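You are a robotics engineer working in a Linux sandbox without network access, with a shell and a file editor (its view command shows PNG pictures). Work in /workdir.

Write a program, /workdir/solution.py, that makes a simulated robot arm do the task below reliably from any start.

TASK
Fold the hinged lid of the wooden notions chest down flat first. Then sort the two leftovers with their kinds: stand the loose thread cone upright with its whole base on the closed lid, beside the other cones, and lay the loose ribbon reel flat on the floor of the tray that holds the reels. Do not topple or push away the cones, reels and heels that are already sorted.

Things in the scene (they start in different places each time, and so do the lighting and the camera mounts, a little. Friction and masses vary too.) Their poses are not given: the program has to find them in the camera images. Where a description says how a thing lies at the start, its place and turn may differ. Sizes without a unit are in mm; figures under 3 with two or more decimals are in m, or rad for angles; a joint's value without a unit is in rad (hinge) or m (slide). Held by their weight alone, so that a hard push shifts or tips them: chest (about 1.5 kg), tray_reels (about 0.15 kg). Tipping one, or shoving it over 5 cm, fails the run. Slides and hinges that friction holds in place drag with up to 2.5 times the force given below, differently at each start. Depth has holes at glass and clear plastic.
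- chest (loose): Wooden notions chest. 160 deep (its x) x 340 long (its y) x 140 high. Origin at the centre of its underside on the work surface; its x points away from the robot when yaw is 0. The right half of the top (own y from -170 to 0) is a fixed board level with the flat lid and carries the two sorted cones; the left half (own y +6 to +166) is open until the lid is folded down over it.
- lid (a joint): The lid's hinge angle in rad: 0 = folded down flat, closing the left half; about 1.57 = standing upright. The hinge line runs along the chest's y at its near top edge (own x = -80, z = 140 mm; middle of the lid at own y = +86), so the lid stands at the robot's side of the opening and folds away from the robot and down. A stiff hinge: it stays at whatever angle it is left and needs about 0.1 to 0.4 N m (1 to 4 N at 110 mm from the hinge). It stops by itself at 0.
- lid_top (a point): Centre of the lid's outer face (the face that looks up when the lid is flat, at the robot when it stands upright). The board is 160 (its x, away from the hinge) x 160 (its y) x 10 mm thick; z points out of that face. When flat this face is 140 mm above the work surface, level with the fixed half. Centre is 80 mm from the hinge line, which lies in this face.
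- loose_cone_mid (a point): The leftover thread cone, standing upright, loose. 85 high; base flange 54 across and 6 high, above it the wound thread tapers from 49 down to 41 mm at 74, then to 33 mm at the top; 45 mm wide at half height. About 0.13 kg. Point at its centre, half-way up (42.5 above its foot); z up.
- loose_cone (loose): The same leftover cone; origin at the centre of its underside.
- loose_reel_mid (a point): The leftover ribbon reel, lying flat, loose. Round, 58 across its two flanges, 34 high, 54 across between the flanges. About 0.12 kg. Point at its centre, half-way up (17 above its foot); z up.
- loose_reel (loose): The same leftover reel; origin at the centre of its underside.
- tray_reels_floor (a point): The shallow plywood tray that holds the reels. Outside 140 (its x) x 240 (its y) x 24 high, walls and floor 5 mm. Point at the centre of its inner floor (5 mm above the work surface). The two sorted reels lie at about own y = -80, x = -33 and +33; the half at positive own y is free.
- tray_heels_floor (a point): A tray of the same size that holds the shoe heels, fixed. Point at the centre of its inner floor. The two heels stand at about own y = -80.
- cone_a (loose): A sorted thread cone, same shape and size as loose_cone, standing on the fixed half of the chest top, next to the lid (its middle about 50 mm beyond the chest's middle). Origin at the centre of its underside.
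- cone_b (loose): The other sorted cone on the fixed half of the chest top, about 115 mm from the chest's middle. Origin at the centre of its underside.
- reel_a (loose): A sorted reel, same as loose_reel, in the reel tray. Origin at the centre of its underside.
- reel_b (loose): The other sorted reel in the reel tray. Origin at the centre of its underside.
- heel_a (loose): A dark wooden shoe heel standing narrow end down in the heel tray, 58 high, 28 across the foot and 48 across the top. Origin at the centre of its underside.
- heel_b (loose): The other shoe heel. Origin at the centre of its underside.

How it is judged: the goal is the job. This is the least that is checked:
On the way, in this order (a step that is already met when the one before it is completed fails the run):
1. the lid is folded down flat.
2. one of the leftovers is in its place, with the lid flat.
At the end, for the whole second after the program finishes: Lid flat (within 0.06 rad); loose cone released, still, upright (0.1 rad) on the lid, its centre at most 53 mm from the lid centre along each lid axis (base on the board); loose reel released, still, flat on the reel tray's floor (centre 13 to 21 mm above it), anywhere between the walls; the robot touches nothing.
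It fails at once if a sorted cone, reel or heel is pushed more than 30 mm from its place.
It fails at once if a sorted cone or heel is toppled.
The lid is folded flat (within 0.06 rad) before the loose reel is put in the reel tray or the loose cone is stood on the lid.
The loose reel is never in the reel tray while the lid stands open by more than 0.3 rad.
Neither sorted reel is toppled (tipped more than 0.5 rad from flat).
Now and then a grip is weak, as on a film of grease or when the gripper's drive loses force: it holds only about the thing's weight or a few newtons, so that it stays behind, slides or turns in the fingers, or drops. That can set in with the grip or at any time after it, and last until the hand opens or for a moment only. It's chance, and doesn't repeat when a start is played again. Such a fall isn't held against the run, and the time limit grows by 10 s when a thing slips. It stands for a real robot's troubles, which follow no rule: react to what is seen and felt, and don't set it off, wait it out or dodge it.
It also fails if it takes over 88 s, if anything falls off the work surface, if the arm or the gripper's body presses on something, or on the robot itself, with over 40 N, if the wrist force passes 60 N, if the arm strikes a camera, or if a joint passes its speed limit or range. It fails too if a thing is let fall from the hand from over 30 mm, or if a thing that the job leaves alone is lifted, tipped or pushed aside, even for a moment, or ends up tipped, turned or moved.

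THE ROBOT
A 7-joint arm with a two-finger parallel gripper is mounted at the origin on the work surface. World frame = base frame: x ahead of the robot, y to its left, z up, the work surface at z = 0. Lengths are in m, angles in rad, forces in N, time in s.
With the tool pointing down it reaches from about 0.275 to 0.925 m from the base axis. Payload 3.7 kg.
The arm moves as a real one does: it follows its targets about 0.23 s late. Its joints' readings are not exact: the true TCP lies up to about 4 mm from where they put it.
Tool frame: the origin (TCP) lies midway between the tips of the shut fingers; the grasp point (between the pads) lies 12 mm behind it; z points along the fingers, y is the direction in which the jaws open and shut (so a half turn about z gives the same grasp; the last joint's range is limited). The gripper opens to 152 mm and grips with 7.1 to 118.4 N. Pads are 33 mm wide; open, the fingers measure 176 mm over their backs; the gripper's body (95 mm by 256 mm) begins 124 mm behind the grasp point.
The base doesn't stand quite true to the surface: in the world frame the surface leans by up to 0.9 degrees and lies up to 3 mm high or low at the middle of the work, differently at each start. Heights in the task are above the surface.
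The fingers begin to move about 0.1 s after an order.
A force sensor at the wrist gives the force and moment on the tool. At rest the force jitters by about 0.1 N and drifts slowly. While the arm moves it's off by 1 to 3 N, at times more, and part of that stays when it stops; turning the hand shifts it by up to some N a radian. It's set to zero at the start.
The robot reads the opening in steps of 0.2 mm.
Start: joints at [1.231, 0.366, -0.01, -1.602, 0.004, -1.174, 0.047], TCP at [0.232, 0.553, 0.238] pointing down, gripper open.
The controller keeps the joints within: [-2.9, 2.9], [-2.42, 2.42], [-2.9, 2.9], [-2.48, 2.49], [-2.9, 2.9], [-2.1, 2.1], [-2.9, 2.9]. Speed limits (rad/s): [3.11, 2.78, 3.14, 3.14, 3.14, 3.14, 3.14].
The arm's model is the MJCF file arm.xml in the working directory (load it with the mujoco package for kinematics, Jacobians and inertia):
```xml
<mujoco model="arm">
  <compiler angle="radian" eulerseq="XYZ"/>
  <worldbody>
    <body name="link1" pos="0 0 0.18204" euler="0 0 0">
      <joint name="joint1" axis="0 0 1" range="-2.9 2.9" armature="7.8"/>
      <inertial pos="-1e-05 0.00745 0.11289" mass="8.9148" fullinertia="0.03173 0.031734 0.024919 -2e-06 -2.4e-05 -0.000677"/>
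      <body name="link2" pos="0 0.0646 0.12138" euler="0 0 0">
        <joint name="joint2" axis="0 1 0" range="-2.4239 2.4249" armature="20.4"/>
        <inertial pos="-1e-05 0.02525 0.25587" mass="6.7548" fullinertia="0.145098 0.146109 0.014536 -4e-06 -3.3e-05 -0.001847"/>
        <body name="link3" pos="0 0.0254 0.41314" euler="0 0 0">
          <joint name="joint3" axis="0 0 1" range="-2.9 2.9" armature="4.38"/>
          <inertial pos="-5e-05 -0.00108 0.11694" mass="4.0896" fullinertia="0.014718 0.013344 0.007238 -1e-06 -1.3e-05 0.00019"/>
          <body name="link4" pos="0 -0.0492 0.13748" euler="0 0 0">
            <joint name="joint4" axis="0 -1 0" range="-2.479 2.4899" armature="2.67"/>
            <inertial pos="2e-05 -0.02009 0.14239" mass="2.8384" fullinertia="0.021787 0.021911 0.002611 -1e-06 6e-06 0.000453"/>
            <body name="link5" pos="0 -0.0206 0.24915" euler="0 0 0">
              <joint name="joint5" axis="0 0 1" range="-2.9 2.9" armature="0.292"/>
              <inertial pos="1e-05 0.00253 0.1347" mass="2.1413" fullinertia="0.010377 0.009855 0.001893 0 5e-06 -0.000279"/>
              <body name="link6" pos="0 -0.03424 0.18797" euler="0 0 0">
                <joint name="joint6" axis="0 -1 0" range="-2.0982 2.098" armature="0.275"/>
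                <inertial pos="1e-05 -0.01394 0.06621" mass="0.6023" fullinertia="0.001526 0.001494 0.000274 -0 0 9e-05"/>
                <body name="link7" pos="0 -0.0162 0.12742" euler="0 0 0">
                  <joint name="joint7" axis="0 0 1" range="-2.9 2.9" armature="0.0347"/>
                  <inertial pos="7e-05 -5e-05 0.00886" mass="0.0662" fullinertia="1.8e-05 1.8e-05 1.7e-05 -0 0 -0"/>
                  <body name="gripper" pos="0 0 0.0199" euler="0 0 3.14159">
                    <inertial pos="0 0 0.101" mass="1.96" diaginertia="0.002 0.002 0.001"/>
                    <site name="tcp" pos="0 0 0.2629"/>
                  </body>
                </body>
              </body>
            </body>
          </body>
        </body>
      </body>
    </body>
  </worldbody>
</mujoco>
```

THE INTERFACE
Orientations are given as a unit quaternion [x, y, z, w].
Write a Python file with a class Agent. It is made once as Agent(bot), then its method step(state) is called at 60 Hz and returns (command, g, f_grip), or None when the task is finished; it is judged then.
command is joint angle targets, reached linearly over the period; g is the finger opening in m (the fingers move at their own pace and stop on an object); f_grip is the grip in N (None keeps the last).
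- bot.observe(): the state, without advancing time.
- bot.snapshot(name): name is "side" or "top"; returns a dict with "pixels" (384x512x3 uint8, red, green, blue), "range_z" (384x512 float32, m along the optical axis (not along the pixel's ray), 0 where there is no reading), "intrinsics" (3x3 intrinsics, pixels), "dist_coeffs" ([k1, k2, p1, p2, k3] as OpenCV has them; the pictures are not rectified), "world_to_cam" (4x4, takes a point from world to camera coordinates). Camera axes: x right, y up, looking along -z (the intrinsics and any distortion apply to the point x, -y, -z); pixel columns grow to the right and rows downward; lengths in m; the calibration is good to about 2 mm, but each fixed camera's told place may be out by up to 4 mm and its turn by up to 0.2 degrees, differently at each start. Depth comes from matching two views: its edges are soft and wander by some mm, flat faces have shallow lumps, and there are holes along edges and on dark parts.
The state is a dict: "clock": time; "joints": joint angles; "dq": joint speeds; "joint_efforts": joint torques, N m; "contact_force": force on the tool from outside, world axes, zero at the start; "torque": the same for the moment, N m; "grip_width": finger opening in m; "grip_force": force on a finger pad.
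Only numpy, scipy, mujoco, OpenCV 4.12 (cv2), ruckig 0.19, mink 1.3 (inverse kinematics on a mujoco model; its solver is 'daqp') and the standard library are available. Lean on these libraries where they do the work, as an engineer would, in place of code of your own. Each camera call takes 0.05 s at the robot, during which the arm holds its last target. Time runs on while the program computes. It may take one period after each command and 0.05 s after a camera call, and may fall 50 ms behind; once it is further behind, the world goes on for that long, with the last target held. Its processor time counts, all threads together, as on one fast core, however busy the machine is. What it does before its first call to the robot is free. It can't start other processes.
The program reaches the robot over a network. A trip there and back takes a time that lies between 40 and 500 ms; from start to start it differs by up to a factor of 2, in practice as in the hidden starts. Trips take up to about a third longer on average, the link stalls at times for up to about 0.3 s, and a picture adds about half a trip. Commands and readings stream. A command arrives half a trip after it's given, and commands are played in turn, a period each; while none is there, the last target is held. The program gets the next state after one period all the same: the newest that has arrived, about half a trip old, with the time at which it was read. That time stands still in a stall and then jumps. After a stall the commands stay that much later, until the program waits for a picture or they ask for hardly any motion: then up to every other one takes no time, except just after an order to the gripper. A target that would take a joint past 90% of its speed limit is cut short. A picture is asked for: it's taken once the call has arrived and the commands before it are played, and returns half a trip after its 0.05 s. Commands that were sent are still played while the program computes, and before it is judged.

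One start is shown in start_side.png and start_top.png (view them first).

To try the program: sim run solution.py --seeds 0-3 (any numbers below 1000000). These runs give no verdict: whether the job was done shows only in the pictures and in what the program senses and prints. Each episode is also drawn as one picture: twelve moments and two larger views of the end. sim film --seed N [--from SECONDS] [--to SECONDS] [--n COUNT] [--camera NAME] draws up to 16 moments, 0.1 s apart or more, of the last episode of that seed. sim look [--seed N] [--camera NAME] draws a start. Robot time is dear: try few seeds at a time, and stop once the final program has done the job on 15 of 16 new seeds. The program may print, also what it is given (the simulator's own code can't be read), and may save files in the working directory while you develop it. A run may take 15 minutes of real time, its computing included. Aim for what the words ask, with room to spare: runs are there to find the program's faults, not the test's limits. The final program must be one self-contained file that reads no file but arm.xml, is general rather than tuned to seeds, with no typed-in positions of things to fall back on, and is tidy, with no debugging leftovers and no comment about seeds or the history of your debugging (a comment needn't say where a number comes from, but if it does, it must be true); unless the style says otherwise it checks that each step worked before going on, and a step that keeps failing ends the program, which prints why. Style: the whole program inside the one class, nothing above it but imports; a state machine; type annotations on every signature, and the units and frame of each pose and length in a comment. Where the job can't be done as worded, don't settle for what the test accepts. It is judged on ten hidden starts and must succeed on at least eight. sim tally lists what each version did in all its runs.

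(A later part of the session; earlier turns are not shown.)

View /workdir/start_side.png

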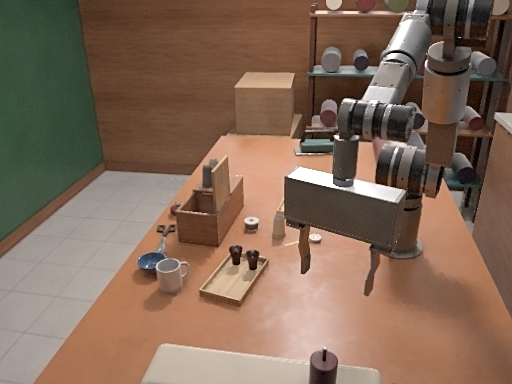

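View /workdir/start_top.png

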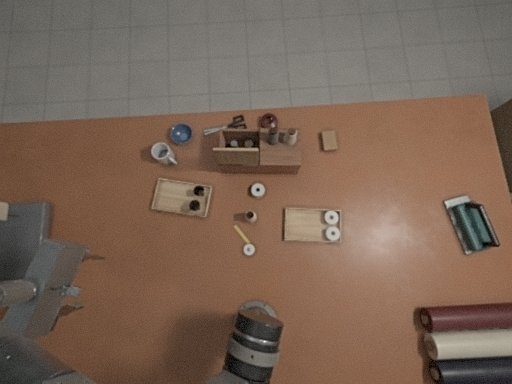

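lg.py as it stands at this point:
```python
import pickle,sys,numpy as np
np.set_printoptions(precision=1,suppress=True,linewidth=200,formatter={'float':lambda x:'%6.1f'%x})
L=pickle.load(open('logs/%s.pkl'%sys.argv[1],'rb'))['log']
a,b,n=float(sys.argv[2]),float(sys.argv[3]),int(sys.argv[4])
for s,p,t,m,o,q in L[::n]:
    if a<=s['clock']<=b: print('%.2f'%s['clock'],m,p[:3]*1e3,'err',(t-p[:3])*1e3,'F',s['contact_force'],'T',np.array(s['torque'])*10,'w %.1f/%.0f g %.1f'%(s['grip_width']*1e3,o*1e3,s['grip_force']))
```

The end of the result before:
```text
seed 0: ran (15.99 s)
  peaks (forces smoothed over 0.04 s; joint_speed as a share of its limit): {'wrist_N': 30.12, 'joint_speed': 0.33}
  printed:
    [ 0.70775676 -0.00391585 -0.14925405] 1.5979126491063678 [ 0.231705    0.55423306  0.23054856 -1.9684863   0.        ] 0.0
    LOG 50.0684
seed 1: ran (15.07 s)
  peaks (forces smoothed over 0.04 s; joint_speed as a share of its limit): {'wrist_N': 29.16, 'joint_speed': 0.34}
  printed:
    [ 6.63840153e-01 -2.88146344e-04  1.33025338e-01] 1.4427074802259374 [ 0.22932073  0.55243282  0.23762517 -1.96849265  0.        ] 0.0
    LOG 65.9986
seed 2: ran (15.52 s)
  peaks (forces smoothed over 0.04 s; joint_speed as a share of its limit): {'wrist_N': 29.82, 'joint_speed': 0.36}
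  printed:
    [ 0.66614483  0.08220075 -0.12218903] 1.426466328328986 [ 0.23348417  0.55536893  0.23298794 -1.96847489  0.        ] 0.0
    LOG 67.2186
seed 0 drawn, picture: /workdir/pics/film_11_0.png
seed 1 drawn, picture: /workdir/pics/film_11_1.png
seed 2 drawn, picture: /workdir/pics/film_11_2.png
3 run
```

```bash
cd /workdir; python lg.py 50.0684 0 6.5 12;  python lg.py 50.0684 6.5 11.5 4; python lg.py 67.2186 3 11 10; python lg.py 65.9986 3 11 10
```

View /workdir/pics/film_11_0.png

```text
0.00 _survey [ 231.7  554.2  230.5] err [   0.0    0.0    0.0] F [   0.0    0.0    0.0] T [  -0.0   -0.0   -0.1] w 152.5/152 g 0.0
0.59 _fold [ 239.2  543.6  231.6] err [  -7.5   10.6   -1.1] F [  -0.1    0.1   -0.2] T [  -0.1    0.0    0.1] w 152.5/10 g 0.0
0.78 _fold [ 274.2  494.0  236.7] err [ -41.0   61.4   -6.0] F [  -1.3    2.2   -0.0] T [   1.9    0.8    0.3] w 124.3/10 g 0.0
0.97 _fold [ 323.6  424.1  243.9] err [ -79.2  113.5  -11.8] F [  -2.6    1.4   -0.6] T [   1.6    1.4   -0.2] w 81.2/10 g 0.0
1.18 _fold [ 373.2  353.9  251.1] err [ -93.4  135.2  -13.2] F [   0.0    0.5   -0.2] T [   0.8    0.6   -0.1] w 34.2/10 g 0.0
1.39 _fold [ 422.7  283.7  258.3] err [ -92.9  137.1  -12.3] F [   0.3    1.4   -0.7] T [  -0.0   -0.1   -0.1] w 10.5/10 g 0.0
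1.58 _fold [ 472.3  213.5  265.5] err [ -93.2  142.4  -12.5] F [   0.5    1.0    0.4] T [  -0.4   -0.2   -0.1] w 10.0/10 g 0.0
1.76 _fold [ 521.0  144.4  272.6] err [ -98.9  149.3  -14.3] F [   1.1    0.8   -0.6] T [  -0.0   -1.0    0.0] w 10.0/10 g 0.0
1.99 _fold [ 551.0  102.0  276.9] err [ -75.3  107.4   -8.6] F [   1.4   -0.3    0.7] T [  -0.8   -0.2   -0.2] w 10.0/10 g 0.0
2.18 _fold [ 555.4   95.9  277.5] err [ -36.0   50.7   -2.1] F [   0.9   -2.2   -0.5] T [  -2.1   -1.5    0.0] w 10.0/10 g 0.0
2.37 _fold [ 572.6   93.3  277.5] err [ -28.1   14.5    0.8] F [   1.7   -3.2   -0.7] T [  -2.9   -1.4   -0.1] w 10.0/10 g 0.0
2.59 _fold [ 584.9   91.4  277.5] err [ -27.3    4.4    2.0] F [  -0.2   -1.4   -0.1] T [  -0.7    0.7   -0.1] w 10.0/10 g 0.0
2.77 _fold [ 584.9   91.4  277.5] err [  -9.5    2.1    0.3] F [   2.6   -0.9   -1.1] T [  -0.6   -1.3   -0.0] w 10.0/10 g 0.0
2.99 _fold [ 584.9   91.4  277.5] err [  -1.5    0.6   -0.8] F [   1.4   -1.7   -0.3] T [  -0.7   -1.0   -0.2] w 10.0/10 g 0.0
3.19 _foldarc [ 585.3   91.4  277.6] err [  -0.7    0.7    0.2] F [   1.5   -1.4   -0.3] T [  -0.4   -0.6   -0.3] w 10.0/10 g 0.0
3.37 _foldarc [ 594.2   90.0  279.9] err [  -9.4    2.0   -1.8] F [   1.2   -1.8   -0.1] T [  -0.8   -0.4   -0.2] w 10.0/10 g 0.0
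3.59 _foldarc [ 607.1   88.1  282.0] err [ -19.7    3.5   -3.6] F [   0.5   -1.0   -0.5] T [  -0.7    0.1    0.1] w 10.0/10 g 0.0
3.78 _foldarc [ 620.1   86.1  282.9] err [ -23.2    4.1   -2.7] F [   1.2   -1.9    0.4] T [  -0.8   -0.4   -0.1] w 10.0/10 g 0.0
3.98 _foldarc [ 633.0   84.2  280.5] err [ -23.7    4.1    1.3] F [   0.7   -1.2    0.4] T [  -0.8   -0.6   -0.2] w 10.0/10 g 0.0
4.19 _foldarc [ 645.4   82.3  276.9] err [ -23.7    4.0    5.1] F [  -1.7   -0.6    3.4] T [   2.4    7.5   -0.2] w 10.0/10 g 1.7
4.38 _foldarc [ 657.3   80.5  272.3] err [ -23.4    4.0    7.7] F [  -3.3   -0.8    3.5] T [  -0.7    8.8   -0.6] w 10.0/10 g 1.8
4.59 _foldarc [ 668.5   78.8  266.6] err [ -21.3    3.8    9.5] F [  -1.5   -1.2    3.5] T [  -0.5    7.4   -0.4] w 10.0/10 g 1.8
4.78 _foldarc [ 678.9   77.3  259.9] err [ -20.3    3.7   11.6] F [  -1.8   -1.6    4.0] T [  -0.3    6.0   -0.4] w 10.0/10 g 1.8
4.98 _foldarc [ 688.6   75.8  252.4] err [ -19.1    3.5   13.3] F [  -0.3   -1.3    4.6] T [  -0.0    4.9   -0.4] w 10.0/10 g 1.7
5.19 _foldarc [ 697.3   74.5  244.2] err [ -18.4    3.0   14.5] F [  -0.8   -1.9    4.6] T [   0.8    3.2   -0.1] w 10.0/10 g 1.7
5.39 _foldarc [ 705.1   73.3  235.2] err [ -16.4    2.6   15.8] F [  -0.2   -1.3    4.3] T [  -2.0    2.3   -0.3] w 10.0/10 g 1.7
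5.57 _foldarc [ 711.9   72.3  225.8] err [ -14.9    2.6   18.0] F [   0.0   -2.2    5.1] T [  -1.6    1.1   -0.0] w 10.0/10 g 1.7
5.78 _foldarc [ 717.7   71.4  215.8] err [ -11.9    2.4   18.2] F [   1.1   -2.3    5.0] T [  -1.5   -0.4   -0.1] w 10.0/10 g 1.6
5.99 _foldarc [ 722.9   70.7  205.8] err [ -10.0    2.2   18.3] F [   2.0   -0.8    4.9] T [  -1.2   -1.4   -0.1] w 10.0/10 g 1.6
6.19 _foldarc [ 728.4   69.8  196.3] err [  -9.9    2.1   17.9] F [   1.9   -2.2    4.6] T [  -1.3   -2.8   -0.2] w 10.0/10 g 1.6
6.39 _foldarc [ 733.1   69.1  186.3] err [  -9.1    2.0   18.2] F [   2.3   -1.9    4.4] T [  -1.3   -4.3   -0.2] w 10.0/10 g 1.6
6.51 _foldarc [ 735.7   68.7  179.4] err [  -8.5    1.9   19.4] F [   1.4   -1.9    4.1] T [  -0.9   -4.9   -0.1] w 10.0/10 g 1.5
6.59 _foldarc [ 736.9   68.6  175.9] err [  -7.5    1.8   18.8] F [   2.6   -1.6    3.8] T [  -0.9   -5.2   -0.1] w 10.0/10 g 1.5
6.65 _foldarc [ 737.9   68.4  172.3] err [  -7.2    1.7   19.4] F [   3.5   -1.5    4.0] T [  -0.8   -6.0   -0.2] w 10.0/10 g 1.5
6.72 _foldarc [ 738.8   68.3  168.8] err [  -6.4    1.6   19.2] F [   3.6   -1.4    4.3] T [  -0.6   -5.9   -0.1] w 10.0/10 g 1.5
6.76 _foldarc [ 739.7   68.1  165.2] err [  -6.5    1.6   21.1] F [   2.7   -1.4    4.2] T [  -0.5   -6.2   -0.2] w 10.0/10 g 1.5
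6.85 _foldarc [ 740.4   68.0  161.6] err [  -5.4    1.4   20.1] F [   3.2   -1.3    4.0] T [  -0.4   -4.7   -0.2] w 10.0/10 g 1.5
6.92 _foldarc [ 740.9   67.9  158.1] err [  -4.6    1.3   19.8] F [   0.6   -1.0    3.6] T [  -0.5   -0.5   -0.1] w 10.0/10 g 1.5
6.99 _foldarc [ 741.3   67.9  155.6] err [  -3.8    1.3   19.2] F [  -0.6   -1.5    2.5] T [  -0.6    4.9   -0.4] w 10.0/10 g 1.5
7.04 _foldarc [ 741.4   67.9  154.5] err [  -3.1    1.2   17.9] F [  -2.3   -1.9    2.4] T [  -1.2    9.1   -0.2] w 10.0/10 g 1.5
7.10 _foldarc [ 741.4   67.9  154.4] err [  -1.7    1.1   15.4] F [  -2.4   -1.2    2.6] T [  -1.2    9.6   -0.3] w 10.0/10 g 1.5
7.18 _foldarc [ 741.4   67.9  154.4] err [   1.1    0.9   11.9] F [  -1.2   -0.6    3.3] T [   0.5    7.3   -0.1] w 10.0/10 g 1.4
7.24 _foldarc [ 741.4   67.9  154.4] err [   1.8    0.8    8.9] F [  -0.2   -0.6    1.7] T [   0.6    4.5   -0.1] w 10.0/10 g 1.4
7.32 _foldarc [ 741.4   67.9  154.4] err [   2.3    0.7    5.5] F [   1.9   -0.9    2.3] T [   0.8   -1.8   -0.1] w 10.0/10 g 1.4
7.39 _foldarc [ 741.4   67.9  154.4] err [   2.6    0.6    3.2] F [   3.3   -0.5    3.2] T [   1.5   -6.7    0.1] w 10.0/10 g 1.3
7.43 _foldarc [ 741.4   67.9  154.4] err [   2.5    0.6    2.5] F [   3.9   -0.7    2.6] T [   1.3   -7.6   -0.2] w 10.0/10 g 1.3
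7.53 _foldarc [ 741.4   67.9  154.4] err [   1.8    0.4    1.5] F [   4.0   -0.7    2.8] T [   0.6   -7.4   -0.0] w 10.0/10 g 1.3
7.58 _foldarc [ 741.4   67.9  154.4] err [   1.5    0.3    1.2] F [   4.0   -0.7    2.6] T [   0.7   -7.5   -0.1] w 10.0/10 g 1.3
7.66 _foldpress [ 741.4   67.9  154.3] err [   1.1    0.2    1.0] F [   4.0   -0.7    2.8] T [   0.6   -7.7   -0.0] w 10.0/10 g 1.3
7.72 _foldpress [ 741.4   67.9  153.9] err [   0.8    0.2    1.2] F [   3.9   -0.7    2.7] T [   0.7   -8.1   -0.3] w 10.0/10 g 1.3
7.79 _foldpress [ 741.4   67.9  153.5] err [   0.7    0.2    1.4] F [   4.3   -0.6    2.7] T [   0.6   -8.1   -0.2] w 10.0/10 g 1.3
7.85 _foldpress [ 741.4   67.9  153.1] err [   0.6    0.1    1.7] F [   4.3   -0.9    2.9] T [   0.4   -8.1   -0.1] w 10.0/10 g 1.3
7.92 _foldpress [ 741.4   67.9  152.7] err [   0.4    0.1    1.9] F [   4.2   -0.7    3.1] T [   0.1   -8.3    0.0] w 10.0/10 g 1.3
7.97 _foldpress [ 741.4   67.9  152.3] err [   0.3    0.1    2.1] F [   4.0   -1.1    2.9] T [   0.3   -8.2   -0.2] w 10.0/10 g 1.4
8.04 _foldpress [ 741.4   67.9  151.9] err [   0.1    0.0    2.2] F [   4.0    0.1    2.9] T [   2.2   -7.8   -0.0] w 10.0/10 g 1.4
8.12 _foldpress [ 741.4   67.9  151.5] err [  -0.4   -0.4    2.1] F [   3.1    0.4    3.1] T [   3.9   -6.1   -0.1] w 10.0/10 g 1.4
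8.19 _foldpress [ 741.4   67.9  151.1] err [  -0.3   -0.4    2.1] F [   2.6    0.9    3.1] T [   5.0   -4.0   -0.1] w 10.0/10 g 1.4
8.24 _foldpress [ 741.4   67.9  150.7] err [  -0.3   -0.4    2.2] F [   2.3    0.5    3.1] T [   4.9   -3.8   -0.1] w 10.0/10 g 1.4
8.32 _foldpress [ 741.4   67.9  150.3] err [  -0.2   -0.4    2.1] F [   2.2   -0.1    3.2] T [   4.8   -3.5   -0.1] w 10.0/10 g 1.4
8.39 _foldpress [ 741.4   67.9  149.9] err [  -0.2   -0.4    2.1] F [   2.0    0.1    3.2] T [   4.5   -3.5   -0.0] w 10.0/10 g 1.4
8.46 _foldpress [ 741.4   67.9  149.5] err [  -0.1   -0.4    2.2] F [   2.0    0.3    3.1] T [   4.4   -3.2    0.0] w 10.0/10 g 1.4
8.53 _foldpress [ 741.4   67.9  149.1] err [  -0.1   -0.4    2.2] F [   2.0    0.3    2.8] T [   4.2   -3.5    0.2] w 10.0/10 g 1.4
8.59 _foldpress [ 741.4   67.9  148.7] err [  -0.1   -0.4    2.2] F [   2.2    0.2    2.7] T [   4.0   -3.3   -0.1] w 10.0/10 g 1.4
8.66 _foldpress [ 741.4   67.9  148.3] err [  -0.0   -0.4    2.2] F [   2.0   -0.2    2.6] T [   3.9   -3.4    0.0] w 10.0/10 g 1.4
8.72 _foldpress [ 741.4   67.9  147.9] err [   0.0   -0.4    2.2] F [   2.4    0.1    3.0] T [   3.8   -3.5    0.0] w 10.0/10 g 1.4
8.77 _foldpress [ 741.4   67.9  147.5] err [   0.0   -0.4    2.4] F [   2.6    0.1    2.6] T [   3.6   -3.4    0.0] w 10.0/10 g 1.4
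8.86 _foldpress [ 741.4   67.9  147.1] err [   0.1   -0.4    2.3] F [   2.2    0.0    2.6] T [   3.6   -3.9   -0.2] w 10.0/10 g 1.4
8.93 _foldpress [ 741.4   67.9  146.7] err [   0.1   -0.4    2.3] F [   2.3   -0.0    3.1] T [   3.5   -4.0    0.0] w 10.0/10 g 1.4
8.97 _foldpress [ 741.4   67.9  146.3] err [   0.1   -0.4    2.4] F [   2.4   -0.5    3.1] T [   3.5   -4.0   -0.1] w 10.0/10 g 1.4
9.06 _foldpress [ 741.4   67.9  145.9] err [   0.1   -0.4    2.3] F [   2.0   -0.3    2.8] T [   3.4   -4.4    0.1] w 10.0/10 g 1.4
9.12 _foldpress [ 741.4   67.9  145.5] err [   0.2   -0.4    2.3] F [   2.3   -0.5    2.8] T [   3.4   -4.7    0.0] w 10.0/10 g 1.4
9.19 _foldpress [ 741.4   67.9  145.1] err [   0.2   -0.4    2.3] F [   2.6   -0.6    3.0] T [   3.6   -4.9   -0.1] w 10.0/10 g 1.4
9.25 _foldpress [ 741.4   67.9  144.7] err [   0.2   -0.4    2.3] F [   2.7   -0.2    3.1] T [   3.1   -5.4    0.0] w 10.0/10 g 1.4
9.31 _foldpress [ 741.4   67.9  144.3] err [   0.2   -0.4    2.4] F [   2.9   -0.5    3.0] T [   3.3   -5.5   -0.2] w 10.0/10 g 1.4
9.38 _foldpress [ 741.4   67.9  143.9] err [   0.2   -0.4    2.4] F [   3.4    0.0    2.9] T [   3.1   -6.2   -0.2] w 10.0/10 g 1.4
9.45 _foldpress [ 741.4   67.9  143.5] err [   0.2   -0.4    2.4] F [   3.2   -0.1    2.9] T [   3.4   -6.5    0.1] w 10.0/10 g 1.4
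9.53 _foldpress [ 741.4   67.9  143.1] err [   0.3   -0.4    2.3] F [   3.6   -0.2    2.6] T [   3.5   -7.1   -0.1] w 10.0/10 g 1.4
9.58 _foldpress [ 741.4   67.9  142.7] err [   0.3   -0.4    2.4] F [   3.6   -0.2    2.9] T [   3.5   -7.3    0.0] w 10.0/10 g 1.4
9.66 _foldpress [ 741.4   67.9  142.3] err [   0.3   -0.4    2.3] F [   3.8   -0.6    2.9] T [   3.4   -7.7   -0.0] w 10.0/10 g 1.4
9.72 _foldpress [ 741.4   67.9  141.9] err [   0.3   -0.4    2.4] F [   3.6   -0.5    2.7] T [   3.2   -8.2   -0.2] w 10.0/10 g 1.4
9.78 _foldpress [ 741.4   67.9  141.5] err [   0.3   -0.5    2.6] F [   3.8   -0.7    2.9] T [   2.6   -8.1   -0.2] w 10.0/10 g 1.4
9.84 _foldpress [ 741.4   67.9  141.1] err [   0.2   -0.5    2.6] F [   4.2   -0.6    3.1] T [   2.9   -8.5   -0.4] w 10.0/10 g 1.4
9.93 _foldpress [ 741.4   67.9  140.7] err [   0.2   -0.5    2.5] F [   4.3   -0.7    3.1] T [   2.2   -8.8   -0.5] w 10.0/10 g 1.4
9.97 _foldpress [ 741.4   67.9  140.3] err [   0.2   -0.5    2.6] F [   3.6   -0.8    3.1] T [   2.2   -8.8   -0.3] w 10.0/10 g 1.4
10.05 _foldpress [ 741.4   67.9  139.9] err [   0.2   -0.5    2.6] F [   3.8   -0.6    2.8] T [   2.0   -8.9   -0.2] w 10.0/10 g 1.4
10.12 _foldpress [ 741.4   67.9  139.5] err [   0.2   -0.5    2.5] F [   4.2   -0.3    2.9] T [   2.3   -8.8   -0.2] w 10.0/10 g 1.4
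10.18 _foldpress [ 741.4   67.9  139.1] err [   0.1   -0.5    2.6] F [   4.3   -0.5    2.8] T [   2.0   -9.1   -0.2] w 10.0/10 g 1.4
10.26 _foldpress [ 741.4   67.9  138.7] err [   0.1   -0.5    2.5] F [   4.0   -0.6    2.8] T [   2.1   -9.2   -0.4] w 10.0/10 g 1.4
10.32 _foldpress [ 741.4   67.9  138.3] err [   0.1   -0.5    2.6] F [   3.3   -0.4    8.1] T [   3.4   -6.9   -0.5] w 10.0/10 g 3.9
10.38 _foldpress [ 741.4   67.9  137.9] err [   0.1   -0.5    3.0] F [   3.1   -0.5    9.2] T [   3.8   -6.6   -0.4] w 10.0/10 g 4.5
10.46 _foldpress [ 741.4   67.9  137.5] err [   0.2   -0.5    3.4] F [   1.8   -0.5    9.9] T [   3.6   -2.3   -0.3] w 10.0/10 g 4.9
10.53 _foldpress [ 741.4   67.9  137.1] err [   0.2   -0.5    3.8] F [   1.1   -0.5   10.1] T [   3.1   -0.7   -0.2] w 10.0/10 g 5.0
10.57 _foldup [ 741.4   67.9  136.8] err [   0.2   -0.5    4.0] F [   0.4   -0.3   16.6] T [   4.8    0.8   -0.5] w 10.0/10 g 8.3
10.64 _foldup [ 741.4   67.9  137.9] err [   0.2   -0.5    2.9] F [  -0.4   -0.0   20.7] T [   5.8    3.0   -0.3] w 10.0/10 g 10.3
10.72 _foldup [ 741.4   67.9  143.5] err [   0.2   -0.5   -2.7] F [  -1.3    0.1   24.3] T [   6.4    5.6   -0.5] w 10.0/10 g 12.1
10.78 _foldup [ 741.4   67.9  155.6] err [   0.2   -0.5  -14.8] F [  -1.9    0.3   26.9] T [   6.9    7.3   -0.6] w 10.0/10 g 13.3
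10.84 _foldup [ 741.4   67.9  174.1] err [   0.2   -0.5  -33.4] F [  -2.4    0.6   29.3] T [   7.3    8.9   -0.7] w 10.0/10 g 14.5
10.92 _foldup [ 741.4   67.9  197.0] err [   0.2   -0.5  -56.3] F [  -2.6    0.6   30.1] T [   7.7    9.5   -0.6] w 10.0/10 g 14.9
10.98 _foldup [ 741.4   67.9  220.5] err [   0.2   -0.5  -79.8] F [  -2.5    0.6   30.1] T [   7.7    9.4   -0.5] w 10.0/10 g 14.9
11.05 _foldup [ 741.4   67.9  241.2] err [   0.1   -0.5 -100.5] F [   5.0    0.9   24.8] T [   8.1  -12.0   -0.9] w 10.0/10 g 12.4
11.11 _foldup [ 741.4   67.9  256.0] err [  -1.8   -0.8 -114.6] F [   1.8   -2.4   -3.2] T [  -0.8   -1.2   -0.2] w 10.0/10 g 0.0
11.19 _foldup [ 741.4   67.9  264.1] err [  -7.2   -1.4 -114.1] F [  -0.9   -0.9   -4.6] T [  -0.9    0.4   -0.1] w 10.0/10 g 0.0
11.26 _foldup [ 741.4   67.9  266.6] err [  -6.9   -1.2 -101.0] F [   0.4   -2.5   -1.9] T [  -0.8   -0.8   -0.1] w 10.0/10 g 0.0
11.31 _foldup [ 741.4   67.9  266.8] err [  -5.9   -0.9  -86.3] F [   1.2   -2.8   -0.4] T [  -0.8   -1.1   -0.2] w 10.0/10 g 0.0
11.36 _foldup [ 740.6   67.2  266.8] err [  -3.9   -0.0  -70.9] F [   1.2   -2.6    0.6] T [  -1.1   -1.1   -0.3] w 10.0/10 g 0.0
11.46 _foldup [ 736.6   63.9  266.8] err [   1.7    3.7  -43.7] F [   2.2   -2.2    0.8] T [  -0.9   -1.1   -0.3] w 10.0/10 g 0.0
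3.06 _foldarc [ 565.0  171.2  282.2] err [  -0.7    0.3    0.2] F [  -0.7   -0.6   -0.2] T [  -0.2    0.2    0.1] w 10.0/10 g 0.0
3.23 _foldarc [ 572.0  170.3  282.8] err [  -7.5    1.2   -0.1] F [  -0.5   -0.8   -0.2] T [  -0.4    0.2    0.1] w 10.0/10 g 0.0
3.40 _foldarc [ 582.9  169.0  283.0] err [ -16.5    2.3   -0.2] F [  -0.7   -0.4   -0.0] T [  -0.3    0.7    0.2] w 10.0/10 g 0.0
3.56 _foldarc [ 593.8  167.7  282.3] err [ -20.5    2.8    0.6] F [  -0.3    0.1   -0.1] T [  -0.2    0.2   -0.1] w 10.0/10 g 0.0
3.73 _foldarc [ 604.5  166.3  279.9] err [ -21.3    2.8    2.8] F [  -1.1   -0.8    0.4] T [  -0.4    0.2   -0.3] w 10.0/10 g 0.0
3.90 _foldarc [ 614.5  165.1  275.5] err [ -20.1    2.6    6.3] F [  -0.7   -0.1    0.6] T [  -0.3   -0.1   -0.0] w 10.0/10 g 0.0
4.06 _foldarc [ 624.1  163.9  270.3] err [ -20.1    2.5    9.1] F [  -2.3    0.6    3.7] T [   1.9    7.0   -0.1] w 10.0/10 g 1.7
4.22 _foldarc [ 633.0  162.8  264.5] err [ -19.4    2.3   11.0] F [  -2.8    0.4    4.4] T [   0.3    6.3   -0.2] w 10.0/10 g 1.7
4.40 _foldarc [ 641.4  161.8  258.1] err [ -18.8    1.8   11.9] F [  -2.6    0.4    4.3] T [   1.2    4.9   -0.0] w 10.0/10 g 1.7
4.56 _foldarc [ 649.1  160.9  251.2] err [ -17.8    1.6   13.3] F [  -1.7   -0.6    4.4] T [  -2.3    4.6   -0.2] w 10.0/10 g 1.7
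4.72 _foldarc [ 656.1  160.0  243.8] err [ -15.4    1.6   14.4] F [  -1.3   -0.9    4.8] T [  -1.9    3.2   -0.3] w 10.0/10 g 1.6
4.73 _foldarc [ 662.4  159.2  235.9] err [ -21.2    2.3   21.9] F [  -1.0   -1.0    5.4] T [  -2.0    3.2   -0.4] w 10.0/10 g 1.6
5.06 _foldarc [ 667.9  158.6  227.7] err [ -14.6    2.1   18.4] F [  -1.5   -0.7    4.2] T [  -1.4    1.3   -0.3] w 10.0/10 g 1.5
5.22 _foldarc [ 672.8  158.0  219.3] err [ -15.1    2.4   23.1] F [  -1.5   -1.4    4.3] T [  -2.7    1.4   -0.4] w 10.0/10 g 1.6
5.40 _foldarc [ 676.8  157.5  210.6] err [ -12.9    2.2   23.4] F [  -0.9    0.3    4.8] T [  -0.8   -0.5    0.1] w 10.0/10 g 1.6
5.56 _foldarc [ 681.3  156.9  202.5] err [ -12.4    2.0   23.4] F [  -1.1    0.2    5.1] T [  -0.5   -1.4    0.1] w 10.0/10 g 1.6
5.72 _foldarc [ 685.8  156.4  194.4] err [ -12.4    2.0   23.5] F [   0.6   -1.0    5.0] T [  -0.7   -2.1   -0.1] w 10.0/10 g 1.5
5.90 _foldarc [ 689.6  155.9  186.0] err [ -11.8    1.8   22.5] F [   0.4   -0.5    4.7] T [  -0.3   -3.5   -0.1] w 10.0/10 g 1.5
6.07 _foldarc [ 692.8  155.5  177.4] err [ -10.3    1.6   23.2] F [  -0.3   -0.9    4.7] T [  -2.2   -3.3   -0.1] w 10.0/10 g 1.5
6.22 _foldarc [ 695.3  155.2  168.5] err [  -8.7    1.3   24.3] F [   1.0   -1.1    4.2] T [  -2.6   -4.6   -0.1] w 10.0/10 g 1.5
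6.39 _foldarc [ 697.1  155.0  159.5] err [  -6.7    1.1   24.9] F [   0.6   -1.2    3.0] T [  -3.4   -4.2   -0.1] w 10.0/10 g 1.5
6.56 _foldarc [ 697.9  154.9  154.5] err [  -4.3    0.9   21.9] F [  -2.0   -2.5    2.0] T [  -5.3    5.7   -0.3] w 10.0/10 g 1.4
6.73 _foldarc [ 697.9  154.9  154.4] err [   0.3    1.3   14.1] F [  -2.8   -0.9    1.6] T [  -2.4    9.2   -0.5] w 10.0/10 g 1.4
6.88 _foldarc [ 697.9  154.9  154.4] err [   2.1    1.2    6.8] F [   0.1   -0.8    3.6] T [  -1.4   -0.7   -0.1] w 10.0/10 g 1.4
7.05 _foldarc [ 697.9  154.9  154.4] err [   2.1    0.9    2.0] F [   1.8    0.2    3.0] T [   1.0   -7.0    0.3] w 10.0/10 g 1.3
7.23 _foldpress [ 697.9  154.9  153.8] err [   0.9    0.6    1.4] F [   1.5    0.2    3.3] T [   1.6   -7.1    0.2] w 10.0/10 g 1.3
7.38 _foldpress [ 697.9  154.9  152.8] err [   0.5    0.4    2.0] F [   1.8    0.7    3.1] T [   1.6   -7.0    0.1] w 10.0/10 g 1.3
7.56 _foldpress [ 697.9  154.9  151.8] err [   0.0    0.2    2.0] F [   1.2    0.2    3.1] T [   1.3   -5.5    0.1] w 10.0/10 g 1.3
7.72 _foldpress [ 697.9  154.9  150.8] err [   0.1    0.2    2.0] F [   1.8   -0.0    2.5] T [   1.3   -6.8    0.0] w 10.0/10 g 1.3
7.89 _foldpress [ 697.9  154.9  149.8] err [   0.2    0.2    2.0] F [   2.1   -0.2    2.8] T [   1.1   -7.9    0.2] w 10.0/10 g 1.3
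8.06 _foldpress [ 697.9  154.9  148.8] err [   0.1    0.2    2.0] F [   2.4    0.1    3.3] T [   0.9   -7.9    0.1] w 10.0/10 g 1.3
8.23 _foldpress [ 697.9  154.9  147.8] err [   0.1    0.2    2.0] F [   2.2    0.0    3.2] T [   0.5   -8.6   -0.0] w 10.0/10 g 1.3
8.38 _foldpress [ 697.9  154.9  146.8] err [   0.0    0.1    2.1] F [   2.2   -0.2    3.1] T [   0.5   -8.1    0.1] w 10.0/10 g 1.3
8.56 _foldpress [ 697.9  154.9  145.8] err [   0.0    0.1    2.0] F [   2.4   -0.3    2.8] T [   0.5   -8.1    0.0] w 10.0/10 g 1.3
8.72 _foldpress [ 697.9  154.9  144.8] err [   0.0    0.1    2.0] F [   2.8   -0.4    2.4] T [   0.4   -8.4    0.1] w 10.0/10 g 1.3
8.90 _foldpress [ 697.9  154.9  143.8] err [   0.0    0.1    2.0] F [   2.9   -0.1    2.9] T [   0.4   -8.5    0.0] w 10.0/10 g 1.3
9.07 _foldpress [ 697.9  154.9  142.8] err [   0.0    0.1    2.0] F [   2.7   -0.3    2.8] T [   0.4   -8.6   -0.1] w 10.0/10 g 1.3
9.22 _foldpress [ 697.9  154.9  141.8] err [   0.0    0.1    2.0] F [   2.9   -0.4    2.3] T [   0.4   -8.8    0.2] w 10.0/10 g 1.3
9.39 _foldpress [ 697.9  154.9  140.8] err [   0.0    0.1    2.0] F [   2.6   -0.2    3.0] T [   0.6   -8.7    0.1] w 10.0/10 g 1.3
9.57 _foldpress [ 697.9  154.9  139.8] err [  -0.1   -0.2    2.0] F [   1.3    1.4    3.1] T [   5.5   -5.1    0.3] w 10.0/10 g 1.3
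9.62 _foldpress [ 697.9  154.9  138.8] err [  -0.2   -0.4    2.7] F [   1.0    1.5    2.9] T [   5.3   -5.1    0.2] w 10.0/10 g 1.3
9.89 _foldpress [ 697.9  154.9  137.8] err [  -0.2   -0.4    2.1] F [   0.4    2.1    2.6] T [   6.6   -3.1    0.3] w 10.0/10 g 1.3
10.06 _foldpress [ 697.9  154.9  136.8] err [  -0.2   -0.4    2.6] F [  -1.0    2.0    9.3] T [   6.8    1.3   -0.1] w 10.0/10 g 4.7
10.22 _foldpress [ 697.9  154.9  135.8] err [  -0.2   -0.4    3.6] F [  -3.1    1.7   10.0] T [   5.7    7.1   -0.2] w 10.0/10 g 5.1
10.39 _foldup [ 697.9  154.9  138.6] err [  -0.2   -0.4    0.6] F [  -4.6    2.3   21.6] T [   7.5   11.6   -0.0] w 10.0/10 g 10.7
10.57 _foldup [ 697.9  154.9  172.8] err [  -0.2   -0.4  -33.6] F [  -6.4    2.2   28.7] T [   7.9   17.3    0.1] w 10.0/10 g 14.4
10.72 _foldup [ 697.9  154.9  230.1] err [  -0.2   -0.4  -90.9] F [  -6.5    2.3   28.9] T [   7.9   17.2    0.1] w 10.0/10 g 14.5
10.90 _foldup [ 697.9  154.9  262.8] err [  -7.0   -2.1 -113.7] F [  -1.2   -1.4   -2.1] T [  -1.2    0.9    0.2] w 10.0/10 g 0.0
3.05 _foldarc [ 540.9   59.9  281.9] err [  -0.9    0.7   -0.1] F [  -1.0   -0.1    0.2] T [  -0.1   -0.3   -0.2] w 10.0/10 g 0.0
3.22 _foldarc [ 544.3   60.4  282.3] err [  -3.7   -0.0   -0.0] F [  -1.0    0.3    0.1] T [  -0.2   -0.4   -0.1] w 10.0/10 g 0.0
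3.39 _foldarc [ 554.7   61.8  283.0] err [ -13.8   -1.5   -0.5] F [  -1.4    0.1    0.2] T [  -0.2   -0.0   -0.0] w 10.0/10 g 0.0
3.54 _foldarc [ 565.6   63.2  282.8] err [ -21.9   -2.6   -0.3] F [  -2.0    0.1   -1.0] T [  -0.1    0.4    0.2] w 10.0/10 g 0.0
3.69 _foldarc [ 576.5   64.7  281.7] err [ -25.3   -3.1    1.0] F [  -1.8   -0.2   -0.7] T [  -0.1   -0.1   -0.1] w 10.0/10 g 0.0
3.88 _foldarc [ 586.8   66.1  277.8] err [ -23.7   -2.9    4.7] F [  -1.3   -0.1   -0.0] T [  -0.1   -0.3   -0.0] w 10.0/10 g 0.0
4.06 _foldarc [ 596.6   67.4  273.2] err [ -22.7   -2.7    8.2] F [  -3.4    0.3    3.3] T [  -1.0    6.5   -0.2] w 10.0/10 g 1.4
4.22 _foldarc [ 605.9   68.6  267.9] err [ -21.9   -2.7   10.7] F [  -2.9   -0.7    2.9] T [  -1.4    5.1   -0.2] w 10.0/10 g 1.3
4.39 _foldarc [ 614.6   69.8  261.9] err [ -21.5   -2.6   12.2] F [  -3.1   -0.4    4.2] T [  -1.2    4.2   -0.3] w 10.0/10 g 1.3
4.56 _foldarc [ 622.7   70.9  255.3] err [ -20.8   -2.5   13.6] F [  -2.3   -0.2    4.1] T [  -1.2    3.6   -0.1] w 10.0/10 g 1.3
4.72 _foldarc [ 630.2   71.9  248.2] err [ -18.1   -2.1   14.9] F [  -2.0   -0.3    4.0] T [  -0.9    2.4   -0.2] w 10.0/10 g 1.2
4.89 _foldarc [ 636.9   72.8  240.6] err [ -16.1   -1.8   16.0] F [  -1.8   -0.3    3.5] T [  -0.8    1.5   -0.2] w 10.0/10 g 1.2
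5.03 _foldarc [ 642.9   73.6  232.7] err [ -15.9   -1.8   18.4] F [  -1.6   -0.3    3.7] T [  -0.9    0.9   -0.0] w 10.0/10 g 1.2
5.22 _foldarc [ 648.2   74.3  224.4] err [ -13.0   -1.4   18.2] F [  -1.2    0.6    3.4] T [  -0.3    0.1    0.0] w 10.0/10 g 1.1
5.38 _foldarc [ 652.7   74.9  215.9] err [ -11.3   -1.1   18.9] F [  -1.4   -0.4    2.9] T [  -0.4   -0.7   -0.0] w 10.0/10 g 1.1
5.53 _foldarc [ 656.6   75.4  207.2] err [ -10.3   -1.0   20.1] F [  -0.3    0.2    3.7] T [  -0.2   -1.5   -0.0] w 10.0/10 g 1.1
5.72 _foldarc [ 661.5   76.1  199.4] err [  -9.6   -0.9   18.3] F [  -0.7    0.3    3.1] T [  -0.0   -2.2   -0.2] w 10.0/10 g 1.1
5.89 _foldarc [ 665.7   76.6  191.2] err [  -9.8   -0.9   17.9] F [  -0.6    0.4    2.7] T [   0.1   -2.8    0.1] w 10.0/10 g 1.1
6.04 _foldarc [ 669.3   77.1  182.7] err [  -9.3   -0.9   19.2] F [  -0.6   -0.4    3.0] T [  -0.4   -1.4   -0.2] w 10.0/10 g 1.0
6.22 _foldarc [ 672.2   77.5  174.0] err [  -7.5   -0.8   18.9] F [  -1.4    2.4    2.7] T [   4.1   -0.1    0.2] w 10.0/10 g 1.0
6.39 _foldarc [ 674.4   77.8  165.0] err [  -6.1   -0.5   19.4] F [  -2.5    1.0    2.1] T [   1.2    2.4    0.3] w 10.0/10 g 1.0
6.54 _foldarc [ 675.9   78.0  156.6] err [  -4.4   -0.2   20.7] F [  -3.6    0.2    1.2] T [  -1.4    6.5   -0.0] w 10.0/10 g 1.0
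6.72 _foldarc [ 676.2   78.0  154.4] err [   0.5    0.6   15.0] F [  -4.0   -1.3    1.8] T [  -1.2    5.9   -0.1] w 10.0/10 g 0.9
6.89 _foldarc [ 676.2   78.0  154.4] err [   2.9    1.0    6.4] F [   0.6   -0.4    1.4] T [  -0.2   -4.5   -0.1] w 10.0/10 g 0.9
7.04 _foldarc [ 676.2   78.0  154.4] err [   1.8    0.8    2.1] F [   0.9    0.4    1.4] T [   0.7   -4.8    0.1] w 10.0/10 g 0.8
7.22 _foldarc [ 676.2   78.0  154.4] err [   0.8    0.2    0.8] F [  -0.1    1.4    1.8] T [   3.6   -3.1    0.1] w 10.0/10 g 0.8
7.39 _foldpress [ 676.2   78.0  153.4] err [   0.4   -0.2    1.4] F [   0.1    1.3    2.0] T [   3.7   -4.0    0.1] w 10.0/10 g 0.8
7.54 _foldpress [ 676.2   78.0  152.4] err [   0.1   -0.9    2.1] F [  -0.5    1.4    1.9] T [   3.6   -3.4    0.2] w 10.0/10 g 0.8
7.72 _foldpress [ 676.2   78.0  151.4] err [   0.1   -0.9    2.3] F [  -0.2    1.1    2.2] T [   2.6   -2.5    0.1] w 10.0/10 g 0.8
7.86 _foldpress [ 676.2   78.0  150.4] err [   0.2   -0.9    2.4] F [  -0.1    1.0    2.0] T [   2.6   -3.1    0.3] w 10.0/10 g 0.8
8.05 _foldpress [ 676.2   78.0  149.4] err [   0.3   -0.9    2.3] F [   0.2    1.2    2.0] T [   2.8   -4.1    0.1] w 10.0/10 g 0.8
8.22 _foldpress [ 676.2   78.0  148.4] err [   0.3   -0.9    2.3] F [   0.6    1.2    2.1] T [   2.8   -4.9    0.2] w 10.0/10 g 0.8
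8.39 _foldpress [ 676.2   78.0  147.4] err [   0.2   -0.9    2.3] F [   0.7    0.5    2.2] T [   1.8   -5.5    0.1] w 10.0/10 g 0.8
8.53 _foldpress [ 676.2   78.0  146.4] err [   0.2   -1.0    2.5] F [   0.5    0.6    1.8] T [   1.2   -5.6    0.1] w 10.0/10 g 0.8
8.72 _foldpress [ 676.2   78.0  145.4] err [   0.1   -1.0    2.3] F [   0.8    0.5    1.8] T [   1.1   -5.7    0.0] w 10.0/10 g 0.8
8.89 _foldpress [ 676.2   78.0  144.4] err [   0.1   -1.0    2.3] F [   0.6    0.2    2.0] T [   1.0   -5.6    0.1] w 10.0/10 g 0.8
9.05 _foldpress [ 676.2   78.0  143.4] err [   0.1   -1.0    2.3] F [   1.1    0.4    1.7] T [   0.9   -5.8    0.1] w 10.0/10 g 0.8
9.22 _foldpress [ 676.2   78.0  142.4] err [   0.1   -1.0    2.3] F [   1.3    0.4    2.1] T [   0.9   -5.9   -0.1] w 10.0/10 g 0.8
9.38 _foldpress [ 676.2   78.0  141.4] err [   0.1   -1.0    2.3] F [   0.4    0.4    1.9] T [   0.8   -5.8   -0.1] w 10.0/10 g 0.8
9.56 _foldpress [ 676.2   78.0  140.4] err [   0.1   -1.0    2.6] F [  -0.2    0.8    9.4] T [   2.4   -2.2   -0.2] w 10.0/10 g 4.5
9.72 _foldpress [ 676.2   78.0  139.4] err [   0.1   -1.0    3.6] F [  -2.2    0.5   10.7] T [   1.8    3.5   -0.1] w 10.0/10 g 5.2
9.89 _foldup [ 676.2   78.0  143.9] err [   0.1   -1.0   -1.1] F [  -4.2    1.1   23.7] T [   4.0    8.8   -0.3] w 10.0/10 g 11.7
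10.06 _foldup [ 676.2   78.0  182.0] err [   0.1   -1.0  -39.2] F [  -5.7    1.4   29.0] T [   4.5   12.7   -0.4] w 10.0/10 g 14.4
10.22 _foldup [ 676.2   78.0  238.9] err [   0.0   -1.0  -96.0] F [   4.9    1.3   12.7] T [   4.4  -17.8   -0.4] w 10.0/10 g 6.5
10.39 _foldup [ 676.2   78.0  267.5] err [  -7.0   -2.1 -104.9] F [  -1.0   -0.3   -2.5] T [  -0.0   -0.1    0.1] w 10.0/10 g 0.0
10.56 _foldup [ 675.8   77.7  269.2] err [  -3.2   -1.1  -57.3] F [  -1.0   -1.2    0.1] T [   0.1   -0.9   -0.0] w 10.0/10 g 0.0
10.72 _foldup [ 660.9   63.3  269.2] err [  12.9   13.4  -25.3] F [  -1.3   -0.4    1.6] T [   0.0   -0.6   -0.0] w 10.0/10 g 0.0
10.89 _foldup [ 618.6   22.8  269.3] err [  54.1   53.8  -10.3] F [  -1.6    0.8   -1.9] T [   0.5    0.3    0.1] w 10.0/10 g 0.0
```

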